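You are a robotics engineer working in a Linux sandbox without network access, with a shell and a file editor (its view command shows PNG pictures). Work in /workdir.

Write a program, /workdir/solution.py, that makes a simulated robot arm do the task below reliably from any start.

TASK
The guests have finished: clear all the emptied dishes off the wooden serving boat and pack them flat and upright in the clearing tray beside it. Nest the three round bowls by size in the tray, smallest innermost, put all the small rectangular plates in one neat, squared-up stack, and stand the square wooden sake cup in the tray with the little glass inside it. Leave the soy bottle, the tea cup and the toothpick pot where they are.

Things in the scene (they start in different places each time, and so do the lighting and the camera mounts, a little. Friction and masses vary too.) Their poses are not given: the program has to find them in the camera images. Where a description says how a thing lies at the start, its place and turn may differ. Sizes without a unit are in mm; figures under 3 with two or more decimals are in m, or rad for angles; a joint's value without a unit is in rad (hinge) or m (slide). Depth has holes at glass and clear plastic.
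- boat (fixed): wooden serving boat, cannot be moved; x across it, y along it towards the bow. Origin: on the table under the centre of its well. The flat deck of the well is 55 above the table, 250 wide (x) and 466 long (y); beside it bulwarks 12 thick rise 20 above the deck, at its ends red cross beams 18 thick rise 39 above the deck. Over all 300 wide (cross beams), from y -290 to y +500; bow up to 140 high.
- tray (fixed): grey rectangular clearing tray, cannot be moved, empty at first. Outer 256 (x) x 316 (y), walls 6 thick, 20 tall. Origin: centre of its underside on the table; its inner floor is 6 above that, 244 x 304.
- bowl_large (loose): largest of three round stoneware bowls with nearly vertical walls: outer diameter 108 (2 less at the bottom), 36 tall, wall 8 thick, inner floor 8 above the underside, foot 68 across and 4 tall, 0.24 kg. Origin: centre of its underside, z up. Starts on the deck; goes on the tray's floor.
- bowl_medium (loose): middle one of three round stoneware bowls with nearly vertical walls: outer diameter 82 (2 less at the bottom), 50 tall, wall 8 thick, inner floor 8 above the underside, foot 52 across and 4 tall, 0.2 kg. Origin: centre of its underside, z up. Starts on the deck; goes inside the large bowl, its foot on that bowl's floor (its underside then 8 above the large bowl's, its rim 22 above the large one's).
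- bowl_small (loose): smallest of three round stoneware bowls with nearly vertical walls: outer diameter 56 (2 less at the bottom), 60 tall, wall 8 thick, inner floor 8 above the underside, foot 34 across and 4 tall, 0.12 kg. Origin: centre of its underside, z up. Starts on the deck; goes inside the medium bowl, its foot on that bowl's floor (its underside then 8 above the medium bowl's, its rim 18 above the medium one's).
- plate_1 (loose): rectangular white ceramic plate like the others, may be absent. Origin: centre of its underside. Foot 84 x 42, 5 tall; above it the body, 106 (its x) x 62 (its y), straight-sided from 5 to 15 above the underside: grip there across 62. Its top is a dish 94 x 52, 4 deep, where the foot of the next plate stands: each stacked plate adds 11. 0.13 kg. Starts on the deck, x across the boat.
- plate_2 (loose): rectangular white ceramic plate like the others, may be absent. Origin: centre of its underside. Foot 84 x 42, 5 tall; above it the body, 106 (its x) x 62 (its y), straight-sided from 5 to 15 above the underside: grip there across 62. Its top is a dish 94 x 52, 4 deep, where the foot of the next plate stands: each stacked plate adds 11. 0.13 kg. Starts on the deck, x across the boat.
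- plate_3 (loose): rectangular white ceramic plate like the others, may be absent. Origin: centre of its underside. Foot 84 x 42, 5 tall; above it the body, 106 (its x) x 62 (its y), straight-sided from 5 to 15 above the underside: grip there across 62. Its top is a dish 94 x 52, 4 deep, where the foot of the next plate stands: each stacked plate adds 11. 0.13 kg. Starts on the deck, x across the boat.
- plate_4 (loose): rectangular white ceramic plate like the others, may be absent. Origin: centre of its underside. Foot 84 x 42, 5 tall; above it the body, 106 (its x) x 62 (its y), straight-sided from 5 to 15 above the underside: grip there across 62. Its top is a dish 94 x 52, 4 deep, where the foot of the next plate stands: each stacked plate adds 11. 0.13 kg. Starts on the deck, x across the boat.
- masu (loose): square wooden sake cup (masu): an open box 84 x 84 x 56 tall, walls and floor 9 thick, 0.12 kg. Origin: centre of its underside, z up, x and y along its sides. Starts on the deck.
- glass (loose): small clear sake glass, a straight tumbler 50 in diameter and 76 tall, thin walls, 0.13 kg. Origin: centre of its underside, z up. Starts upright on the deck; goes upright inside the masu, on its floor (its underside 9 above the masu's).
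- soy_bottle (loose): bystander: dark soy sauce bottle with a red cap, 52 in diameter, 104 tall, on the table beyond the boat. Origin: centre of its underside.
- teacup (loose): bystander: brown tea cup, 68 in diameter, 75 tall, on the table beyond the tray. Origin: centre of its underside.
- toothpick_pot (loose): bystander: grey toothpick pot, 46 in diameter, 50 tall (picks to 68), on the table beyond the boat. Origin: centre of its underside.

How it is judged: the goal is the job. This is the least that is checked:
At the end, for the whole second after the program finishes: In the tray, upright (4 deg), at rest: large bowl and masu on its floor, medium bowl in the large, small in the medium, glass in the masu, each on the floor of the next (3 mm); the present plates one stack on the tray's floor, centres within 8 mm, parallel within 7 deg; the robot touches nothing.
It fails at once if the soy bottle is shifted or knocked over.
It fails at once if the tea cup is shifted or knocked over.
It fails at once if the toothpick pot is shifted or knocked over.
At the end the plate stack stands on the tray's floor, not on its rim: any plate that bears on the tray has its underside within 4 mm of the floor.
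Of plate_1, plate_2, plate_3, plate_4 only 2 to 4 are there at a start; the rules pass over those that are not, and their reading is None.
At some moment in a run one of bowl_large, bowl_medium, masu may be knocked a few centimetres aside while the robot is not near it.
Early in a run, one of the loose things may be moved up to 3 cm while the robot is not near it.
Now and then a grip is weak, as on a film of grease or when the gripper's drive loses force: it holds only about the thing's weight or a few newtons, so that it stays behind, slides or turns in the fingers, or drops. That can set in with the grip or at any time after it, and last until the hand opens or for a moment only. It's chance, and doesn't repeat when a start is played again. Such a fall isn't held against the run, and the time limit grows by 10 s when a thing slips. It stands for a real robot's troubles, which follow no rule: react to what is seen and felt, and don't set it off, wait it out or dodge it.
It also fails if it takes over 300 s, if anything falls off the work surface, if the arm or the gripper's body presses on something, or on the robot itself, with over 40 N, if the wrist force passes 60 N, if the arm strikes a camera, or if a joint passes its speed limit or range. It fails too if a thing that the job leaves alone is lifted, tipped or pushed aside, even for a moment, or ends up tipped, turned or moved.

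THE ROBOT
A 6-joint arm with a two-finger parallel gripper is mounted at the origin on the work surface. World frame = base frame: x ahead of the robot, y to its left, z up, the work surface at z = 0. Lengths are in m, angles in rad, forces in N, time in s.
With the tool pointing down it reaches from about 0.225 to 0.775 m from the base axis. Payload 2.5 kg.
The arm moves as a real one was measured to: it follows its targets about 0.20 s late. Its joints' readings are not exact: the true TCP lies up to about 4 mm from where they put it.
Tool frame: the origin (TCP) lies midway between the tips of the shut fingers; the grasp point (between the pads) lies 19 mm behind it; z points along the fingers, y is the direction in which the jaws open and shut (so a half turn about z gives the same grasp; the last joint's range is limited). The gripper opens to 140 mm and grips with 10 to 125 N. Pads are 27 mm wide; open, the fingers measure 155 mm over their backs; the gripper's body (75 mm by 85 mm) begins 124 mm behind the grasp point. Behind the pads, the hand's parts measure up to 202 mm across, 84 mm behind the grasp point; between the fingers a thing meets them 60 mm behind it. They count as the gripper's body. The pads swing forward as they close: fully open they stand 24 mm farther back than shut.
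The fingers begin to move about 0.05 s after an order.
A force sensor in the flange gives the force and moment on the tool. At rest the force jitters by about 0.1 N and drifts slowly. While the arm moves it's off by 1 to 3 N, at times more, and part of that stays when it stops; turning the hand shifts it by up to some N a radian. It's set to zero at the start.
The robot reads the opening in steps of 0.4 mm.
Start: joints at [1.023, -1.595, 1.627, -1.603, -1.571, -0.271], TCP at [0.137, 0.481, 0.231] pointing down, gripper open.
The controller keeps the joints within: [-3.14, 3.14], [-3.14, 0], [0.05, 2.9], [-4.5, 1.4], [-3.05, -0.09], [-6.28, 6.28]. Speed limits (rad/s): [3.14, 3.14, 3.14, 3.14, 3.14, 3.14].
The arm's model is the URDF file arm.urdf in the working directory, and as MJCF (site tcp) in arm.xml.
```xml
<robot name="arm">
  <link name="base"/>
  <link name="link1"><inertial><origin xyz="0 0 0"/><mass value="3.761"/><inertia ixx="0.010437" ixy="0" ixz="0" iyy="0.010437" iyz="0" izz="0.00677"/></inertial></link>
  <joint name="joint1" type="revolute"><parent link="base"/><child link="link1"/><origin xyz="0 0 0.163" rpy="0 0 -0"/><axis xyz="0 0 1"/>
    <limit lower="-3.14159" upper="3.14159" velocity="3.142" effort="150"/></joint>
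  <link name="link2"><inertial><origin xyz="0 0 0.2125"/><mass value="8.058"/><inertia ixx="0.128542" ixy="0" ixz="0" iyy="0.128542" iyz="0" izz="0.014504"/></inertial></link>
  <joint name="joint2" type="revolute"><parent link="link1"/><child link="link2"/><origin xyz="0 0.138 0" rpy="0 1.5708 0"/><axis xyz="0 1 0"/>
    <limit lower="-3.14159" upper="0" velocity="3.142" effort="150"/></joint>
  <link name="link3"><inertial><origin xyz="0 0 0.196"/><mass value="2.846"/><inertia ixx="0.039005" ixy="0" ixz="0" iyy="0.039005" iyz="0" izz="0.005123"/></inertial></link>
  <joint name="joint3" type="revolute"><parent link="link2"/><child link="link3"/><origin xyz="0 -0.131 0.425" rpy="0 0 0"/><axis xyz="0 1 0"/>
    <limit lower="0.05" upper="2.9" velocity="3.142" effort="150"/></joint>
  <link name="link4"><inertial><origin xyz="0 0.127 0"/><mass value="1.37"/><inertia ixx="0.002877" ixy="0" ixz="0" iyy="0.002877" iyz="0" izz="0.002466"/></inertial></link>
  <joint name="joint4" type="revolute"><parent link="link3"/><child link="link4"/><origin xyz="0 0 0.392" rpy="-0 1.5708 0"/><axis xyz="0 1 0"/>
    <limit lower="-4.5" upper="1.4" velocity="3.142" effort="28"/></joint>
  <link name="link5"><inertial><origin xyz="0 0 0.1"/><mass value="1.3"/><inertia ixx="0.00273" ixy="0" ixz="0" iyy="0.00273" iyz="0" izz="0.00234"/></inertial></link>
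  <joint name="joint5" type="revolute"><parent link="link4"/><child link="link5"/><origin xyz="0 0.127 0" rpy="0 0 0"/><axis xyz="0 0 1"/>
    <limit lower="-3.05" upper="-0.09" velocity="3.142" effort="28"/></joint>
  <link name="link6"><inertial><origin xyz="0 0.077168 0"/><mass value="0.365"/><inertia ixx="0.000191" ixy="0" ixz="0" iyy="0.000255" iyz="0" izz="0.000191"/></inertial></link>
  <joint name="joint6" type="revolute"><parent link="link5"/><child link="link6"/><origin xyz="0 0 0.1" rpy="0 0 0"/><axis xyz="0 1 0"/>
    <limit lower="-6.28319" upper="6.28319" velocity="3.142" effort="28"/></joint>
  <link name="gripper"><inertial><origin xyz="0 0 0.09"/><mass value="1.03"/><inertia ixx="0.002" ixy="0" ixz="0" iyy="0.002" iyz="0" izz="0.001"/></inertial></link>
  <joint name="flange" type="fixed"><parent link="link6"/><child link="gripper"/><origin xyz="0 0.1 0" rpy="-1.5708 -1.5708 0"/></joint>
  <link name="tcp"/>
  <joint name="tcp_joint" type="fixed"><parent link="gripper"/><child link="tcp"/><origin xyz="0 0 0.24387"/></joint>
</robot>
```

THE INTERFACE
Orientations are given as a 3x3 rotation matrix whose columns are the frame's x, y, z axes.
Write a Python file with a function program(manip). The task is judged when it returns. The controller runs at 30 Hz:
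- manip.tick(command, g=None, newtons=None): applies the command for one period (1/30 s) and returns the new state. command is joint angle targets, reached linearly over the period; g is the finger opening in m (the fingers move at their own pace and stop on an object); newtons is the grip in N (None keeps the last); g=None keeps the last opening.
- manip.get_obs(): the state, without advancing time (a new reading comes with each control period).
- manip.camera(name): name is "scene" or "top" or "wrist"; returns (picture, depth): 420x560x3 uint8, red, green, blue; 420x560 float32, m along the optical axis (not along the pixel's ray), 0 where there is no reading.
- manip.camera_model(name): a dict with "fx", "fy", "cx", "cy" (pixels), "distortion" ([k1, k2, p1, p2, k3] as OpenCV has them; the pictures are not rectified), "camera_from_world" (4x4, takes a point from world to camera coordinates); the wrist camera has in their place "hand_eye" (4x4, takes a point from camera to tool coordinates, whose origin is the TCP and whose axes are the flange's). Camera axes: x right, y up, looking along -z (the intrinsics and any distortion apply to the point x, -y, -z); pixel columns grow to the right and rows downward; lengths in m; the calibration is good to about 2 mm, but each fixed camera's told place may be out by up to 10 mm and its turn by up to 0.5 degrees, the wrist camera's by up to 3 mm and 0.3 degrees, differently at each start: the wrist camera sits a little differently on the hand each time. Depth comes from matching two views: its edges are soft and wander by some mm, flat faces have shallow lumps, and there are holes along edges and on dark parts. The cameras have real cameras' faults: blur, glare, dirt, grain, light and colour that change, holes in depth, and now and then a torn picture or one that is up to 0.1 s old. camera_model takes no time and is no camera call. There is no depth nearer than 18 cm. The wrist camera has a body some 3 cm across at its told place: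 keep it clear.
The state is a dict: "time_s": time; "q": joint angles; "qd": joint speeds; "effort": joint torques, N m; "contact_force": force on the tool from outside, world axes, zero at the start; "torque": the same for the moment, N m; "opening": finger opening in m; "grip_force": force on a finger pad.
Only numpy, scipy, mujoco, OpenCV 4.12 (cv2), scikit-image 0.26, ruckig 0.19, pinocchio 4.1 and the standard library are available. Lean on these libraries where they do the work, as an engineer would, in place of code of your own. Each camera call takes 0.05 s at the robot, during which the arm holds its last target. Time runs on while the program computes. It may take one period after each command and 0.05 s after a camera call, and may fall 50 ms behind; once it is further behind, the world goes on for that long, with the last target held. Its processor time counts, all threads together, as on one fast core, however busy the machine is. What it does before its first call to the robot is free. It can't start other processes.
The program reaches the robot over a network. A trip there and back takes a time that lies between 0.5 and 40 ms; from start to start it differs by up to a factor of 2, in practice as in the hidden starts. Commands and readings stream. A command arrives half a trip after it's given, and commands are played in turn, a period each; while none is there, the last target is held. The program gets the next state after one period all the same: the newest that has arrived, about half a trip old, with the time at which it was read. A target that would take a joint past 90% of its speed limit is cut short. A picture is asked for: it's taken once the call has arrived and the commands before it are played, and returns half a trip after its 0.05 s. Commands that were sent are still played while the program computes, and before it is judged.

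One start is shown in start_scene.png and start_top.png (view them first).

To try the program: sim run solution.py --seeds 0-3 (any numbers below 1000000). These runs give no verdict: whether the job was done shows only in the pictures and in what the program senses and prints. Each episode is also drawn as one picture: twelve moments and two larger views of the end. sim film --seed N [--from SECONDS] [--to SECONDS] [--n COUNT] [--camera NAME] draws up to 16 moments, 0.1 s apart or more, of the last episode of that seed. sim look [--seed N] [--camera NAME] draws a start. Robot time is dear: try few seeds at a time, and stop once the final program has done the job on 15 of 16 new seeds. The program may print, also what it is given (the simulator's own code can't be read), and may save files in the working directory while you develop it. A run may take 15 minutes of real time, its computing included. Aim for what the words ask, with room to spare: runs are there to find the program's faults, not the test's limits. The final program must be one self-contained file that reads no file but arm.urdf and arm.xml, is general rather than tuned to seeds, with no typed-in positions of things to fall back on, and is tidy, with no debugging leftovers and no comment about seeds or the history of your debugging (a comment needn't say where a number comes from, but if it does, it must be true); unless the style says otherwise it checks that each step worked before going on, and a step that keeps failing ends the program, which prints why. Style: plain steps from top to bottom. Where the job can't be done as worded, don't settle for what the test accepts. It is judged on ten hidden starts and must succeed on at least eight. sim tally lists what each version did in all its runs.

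View /workdir/start_scene.png

View /workdir/start_top.png

```bash
cd /workdir; ls -la; cat arm.xml; sim --help; sim run --help; nproc; python3 --version
```

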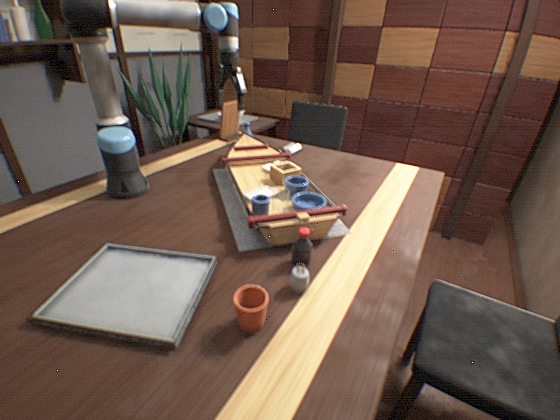

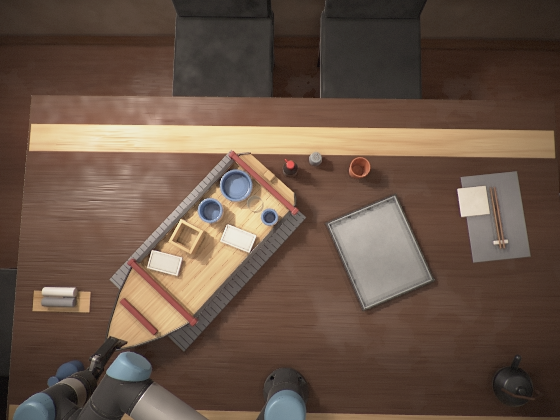

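```text
total 720
drwxr-xr-x  3 agent agent   4096 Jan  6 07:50 .
drwxr-xr-x 23 root  root    4096 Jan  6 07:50 ..
-rw-r--r--  1 agent agent   2854 Jan  1  1970 arm.urdf
-rw-r--r--  1 agent agent   1910 Jan  1  1970 arm.xml
drwxr-xr-x  2 agent agent   4096 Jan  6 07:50 pics
-rw-r--r--  1 agent agent 404678 Jan  1  1970 start_scene.png
-rw-r--r--  1 agent agent 308366 Jan  1  1970 start_top.png
<mujoco model="arm">
  <compiler angle="radian" eulerseq="XYZ"/>
  <worldbody>
    <body name="link1" pos="0 0 0.163" euler="0 0 -0">
      <joint name="joint1" axis="0 0 1" range="-3.14159 3.14159" armature="2.92"/>
      <inertial pos="0 0 0" mass="3.761" fullinertia="0.010437 0.010437 0.00677 0 0 0"/>
      <body name="link2" pos="0 0.138 0" euler="0 1.5708 0">
        <joint name="joint2" axis="0 1 0" range="-3.14159 0" armature="2.93"/>
        <inertial pos="0 0 0.2125" mass="8.058" fullinertia="0.128542 0.128542 0.014504 0 0 0"/>
        <body name="link3" pos="0 -0.131 0.425" euler="0 0 0">
          <joint name="joint3" axis="0 1 0" range="0.05 2.9" armature="2.59"/>
          <inertial pos="0 0 0.196" mass="2.846" fullinertia="0.039005 0.039005 0.005123 0 0 0"/>
          <body name="link4" pos="0 0 0.392" euler="-0 1.5708 0">
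            <joint name="joint4" axis="0 1 0" range="-4.5 1.4" armature="0.304"/>
            <inertial pos="0 0.127 0" mass="1.37" fullinertia="0.002877 0.002877 0.002466 0 0 0"/>
            <body name="link5" pos="0 0.127 0" euler="0 0 0">
              <joint name="joint5" axis="0 0 1" range="-3.05 -0.09" armature="0.299"/>
              <inertial pos="0 0 0.1" mass="1.3" fullinertia="0.00273 0.00273 0.00234 0 0 0"/>
              <body name="link6" pos="0 0 0.1" euler="0 0 0">
                <joint name="joint6" axis="0 1 0" range="-6.28319 6.28319" armature="0.292"/>
                <inertial pos="0 0.077168 0" mass="0.365" fullinertia="0.000191 0.000255 0.000191 0 0 0"/>
                <body name="gripper" pos="0 0.1 0" euler="-1.5708 -1.5708 0">
                  <inertial pos="0 0 0.090" mass="1.03" diaginertia="0.002 0.002 0.001"/>
                  <site name="tcp" pos="0 0 0.24387"/>
                </body>
              </body>
            </body>
          </body>
        </body>
      </body>
    </body>
  </worldbody>
</mujoco>usage: sim [-h] {run,look,film,tally} ...

positional arguments:
  {run,look,film,tally}

options:
  -h, --help            show this help message and exit
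usage: sim run [-h] [--seeds SEEDS] [--film] program

positional arguments:
  program

options:
  -h, --help     show this help message and exit
  --seeds SEEDS
  --film
4
Python 3.13.15
```

```bash
cd /workdir; sim look --help; sim film --help; for s in 1 2 3 4 5 6; do sim look --seed $s --camera top; done; sim look --seed 1 --camera wrist; ls pics
```

```text
usage: sim look [-h] [--seed SEED] [--camera CAMERA]

options:
  -h, --help       show this help message and exit
  --seed SEED
  --camera CAMERA
usage: sim film [-h] [--seed SEED] [--from START] [--to STOP] [--n N]
                [--camera CAMERA]

options:
  -h, --help       show this help message and exit
  --seed SEED
  --from START
  --to STOP
  --n N
  --camera CAMERA
picture: /workdir/pics/look_1.png
picture: /workdir/pics/look_2.png
picture: /workdir/pics/look_3.png
picture: /workdir/pics/look_4.png
picture: /workdir/pics/look_5.png
picture: /workdir/pics/look_6.png
picture: /workdir/pics/look_7.png
look_1.png
look_2.png
look_3.png
look_4.png
look_5.png
look_6.png
look_7.png
```

```bash
cd /workdir; python3 -c "
import cv2,numpy as np
im=[cv2.imread(f'pics/look_{i}.png') for i in range(1,8)]
print([i.shape for i in im])
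cv2.imwrite('m.png',np.vstack([np.hstack(im[0:3]),np.hstack(im[3:6])]))"
```

View /workdir/m.png

View /workdir/pics/look_7.png

```text
[(420, 560, 3), (420, 560, 3), (420, 560, 3), (420, 560, 3), (420, 560, 3), (420, 560, 3), (420, 560, 3)]
```

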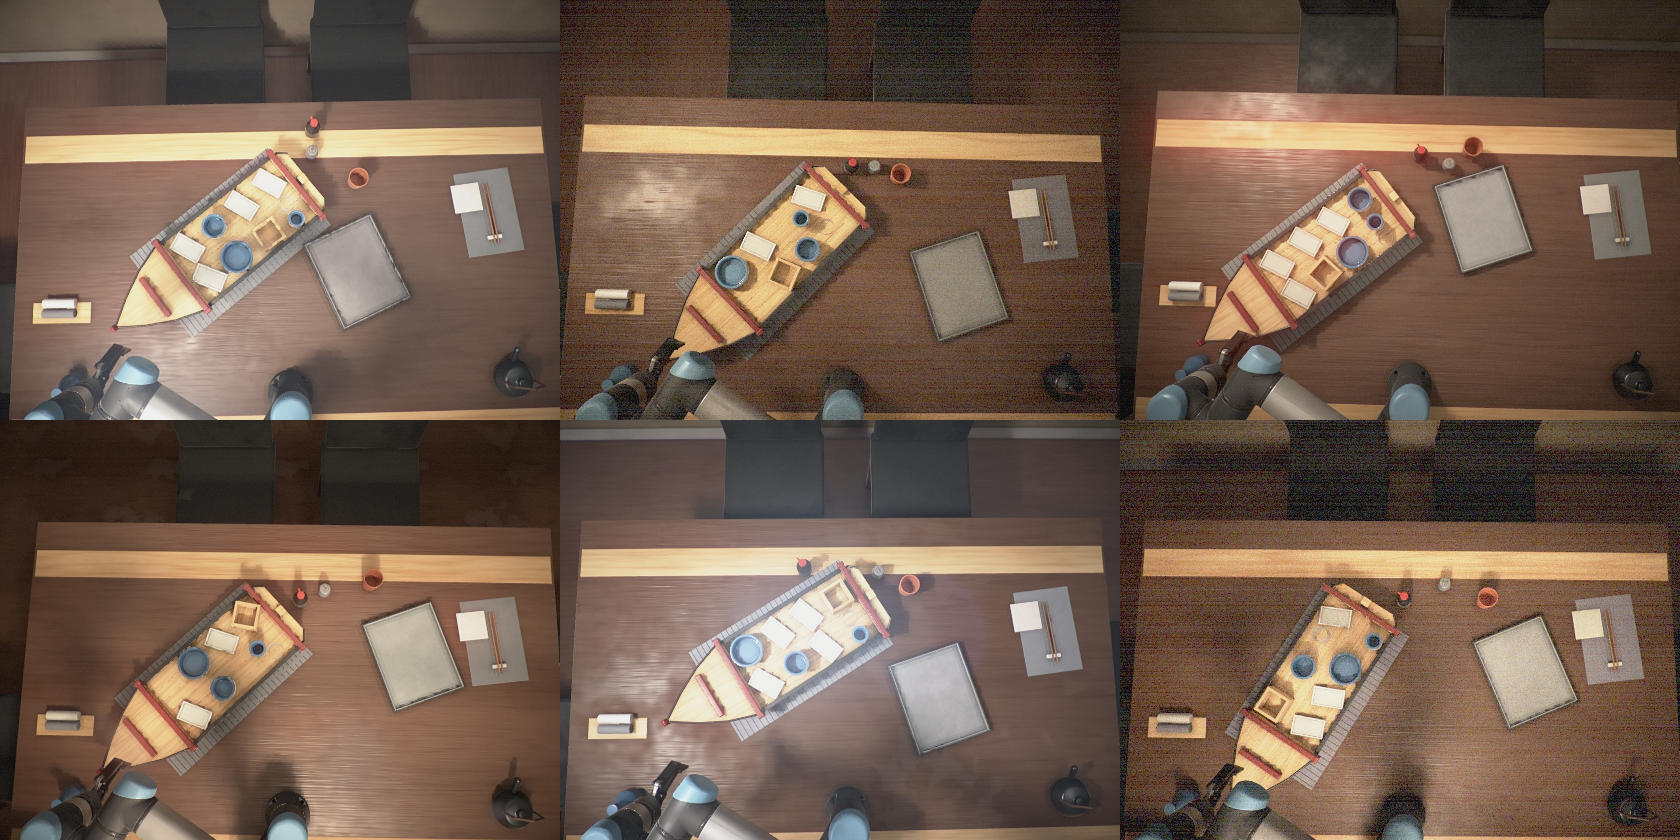

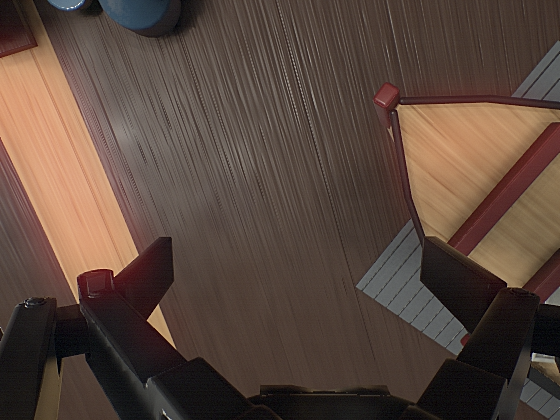

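```bash
cd /workdir; mkdir -p data; cat > probe0.py <<'E'
import numpy as np, pickle, time
def program(m):
    np.set_printoptions(precision=4,suppress=True)
    d={}
    for c in ['scene','top','wrist']:
        print(c,m.camera_model(c)); d[c]=(m.camera_model(c),[m.camera(c) for _ in range(3)])
    print(m.get_obs())
    pickle.dump(d,open('data/p0.pkl','wb'))
E
sim run probe0.py --seeds 1; python3 -c "
import pickle,cv2,numpy as np
d=pickle.load(open('data/p0.pkl','rb'))
rows=[]
for c in d:
    im,dp=d[c][1][0]
    v=dp[dp>0]; lo,hi=np.percentile(v,[2,75 if c!='wrist' else 99])
    cm=cv2.applyColorMap(np.uint8(np.clip((dp-lo)/(hi-lo),0,1)*255),cv2.COLORMAP_TURBO); cm[dp==0]=0
    rows.append(np.vstack([im[...,::-1],cm]))
cv2.imwrite('m.png',np.hstack(rows))"
```

View /workdir/m.png

```text
seed 1: ran (1.91 s, 0.07 s of it while the program computed)
  peaks (forces smoothed over 0.04 s; joint_speed as a share of its limit): {'wrist_N': 0.03, 'joint_speed': 0.0}
  printed:
    scene {'fx': 285.3025, 'fy': 284.13, 'cx': 263.12875, 'cy': 215.7475, 'distortion': array([ 0.023, -0.038,  0.   ,  0.   ,  0.   ]), 'camera_from_world': array([[ 0.8575,  0.5144,  0.0093, -0.5255],
           [-0.276 ,  0.4448,  0.8521,  0.1081],
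           [ 0.4341, -0.7332,  0.5234, -1.1063],
           [ 0.    ,  0.    ,  0.    ,  1.    ]])}
    top {'fx': 404.2675, 'fy': 404.39000000000004, 'cx': 282.69666666666666, 'cy': 211.36083333333335, 'distortion': array([ 0.0059, -0.0444, -0.0001, -0.0001,  0.03  ]), 'camera_from_world': array([[-0.0199, -0.9998, -0.0064,  0.0388],
           [ 0.9929, -0.0205,  0.1168, -0.6023],
           [-0.1169, -0.004 ,  0.9931, -1.3604],
           [ 0.    ,  0.    ,  0.    ,  1.    ]])}
    wrist {'fx': 369.36666666666673, 'fy': 369.36666666666673, 'cx': 276.93333333333334, 'cy': 209.61666666666667, 'distortion': array([0.043, 0.   , 0.   , 0.   , 0.   ]), 'hand_eye': array([[-0.0003,  0.9778,  0.2097,  0.0695],
           [ 1.    ,  0.0005, -0.0005, -0.0139],
           [-0.0006,  0.2097, -0.9778, -0.2243],
           [ 0.    ,  0.    ,  0.    ,  1.    ]])}
    {'time_s': 0.6083, 'q': array([ 1.0227, -1.5945,  1.6272, -1.6035, -1.5708, -0.2713]), 'qd': array([-0.0028, -0.0027, -0.0015, -0.0005, -0.0006, -0.0044]), 'effort': array([ -0.006 , -22.7921, -23.6886,  -2.6334,   0.0015,  -0.0071]), 'contact_force': array([-0.0374,  0.0686, -0.4472]), 'torque': array([-0.002 , -0.0003,  0.0012]), 'grip_force': 0.0, 'opening': 0.140178}
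1 run
```

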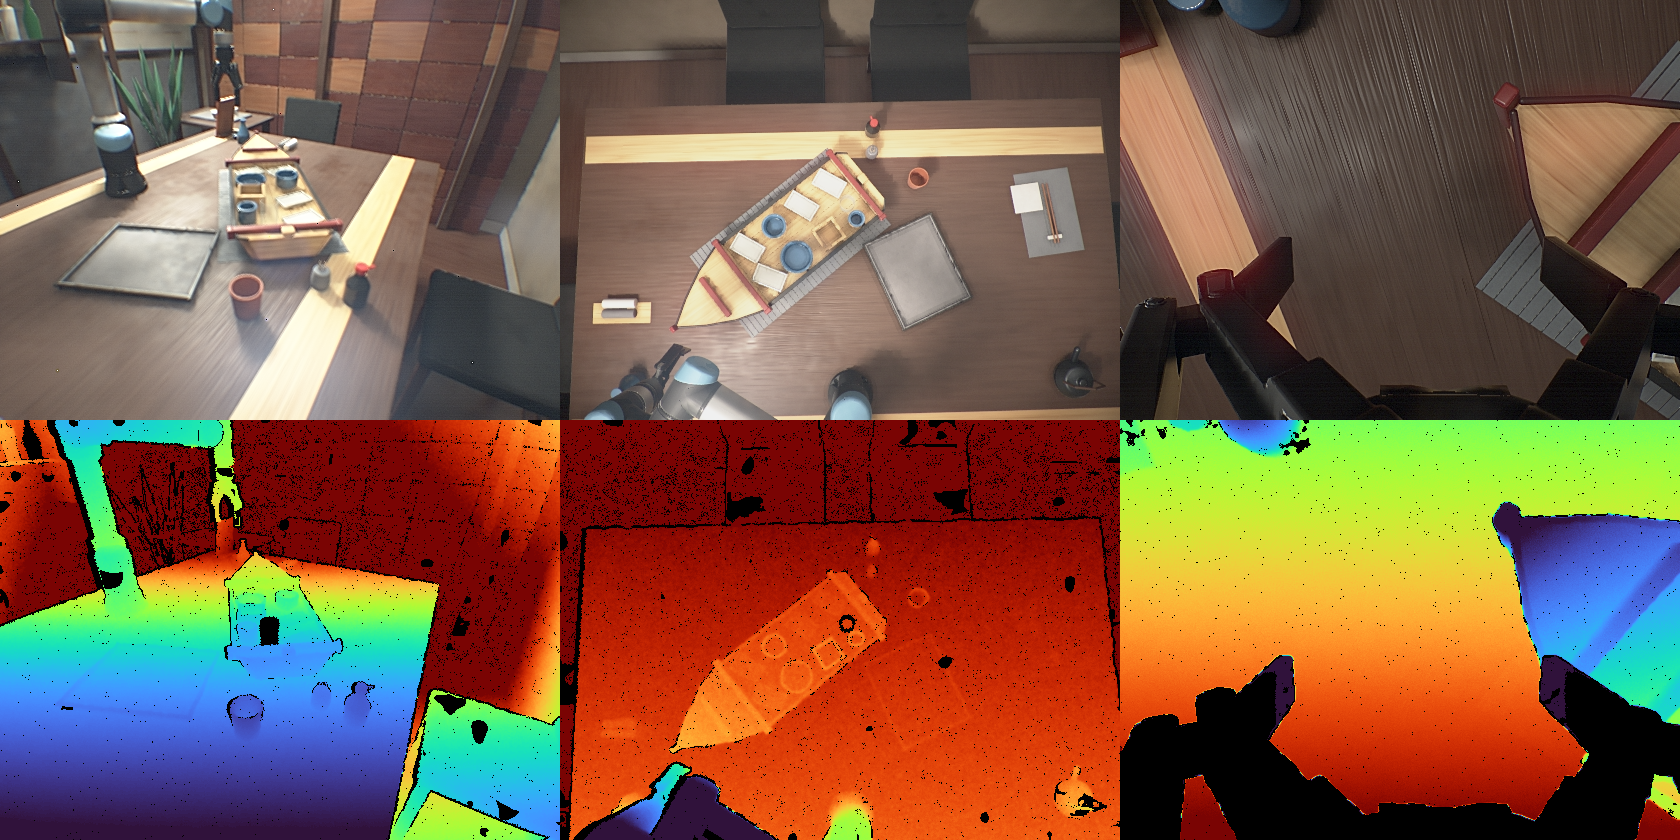

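```bash
cd /workdir; cat > t1.py <<'E'
import pickle,cv2,numpy as np
d=pickle.load(open('data/p0.pkl','rb'))
def cloud(mod,dp,T):
    K=np.array([[mod['fx'],0,mod['cx']],[0,mod['fy'],mod['cy']],[0,0,1]])
    uv=np.stack(np.meshgrid(np.arange(560.),np.arange(420.)),-1).reshape(-1,1,2)
    n=cv2.undistortPoints(uv,K,np.array(mod['distortion'])).reshape(420,560,2)
    r=np.dstack([n[...,0],-n[...,1],-np.ones((420,560))])
    return (r*dp[...,None])@T[:3,:3].T+T[:3,3]
mod,fr=d['top']
out=[]
for dp in [fr[0][1],np.median([f[1] for f in fr],0)]:
    P=cloud(mod,dp,np.linalg.inv(mod['camera_from_world']))
    cm=cv2.applyColorMap(np.uint8(np.clip((P[...,2]+.02)/.15,0,1)*255),cv2.COLORMAP_TURBO); cm[dp==0]=0
    out.append(cv2.resize(cm[90:370,80:480],None,fx=2.3,fy=2.3,interpolation=0))
    print(P[250:300,420:480,2].std(),P[250:300,420:480,2].mean(),P[270,357],P[235,235])
cv2.imwrite('m.png',np.hstack(out))
E
python3 t1.py
```

View /workdir/m.png

```text
0.1733088393280963 0.01779626318360881 [ 0.39652363 -0.22775091 -0.00133162] [0.52370475 0.18982566 0.05144821]
0.06377943636118635 -0.0008915460310832919 [ 0.39680997 -0.22610686  0.00807598] [0.52330817 0.18902699 0.05792676]
```

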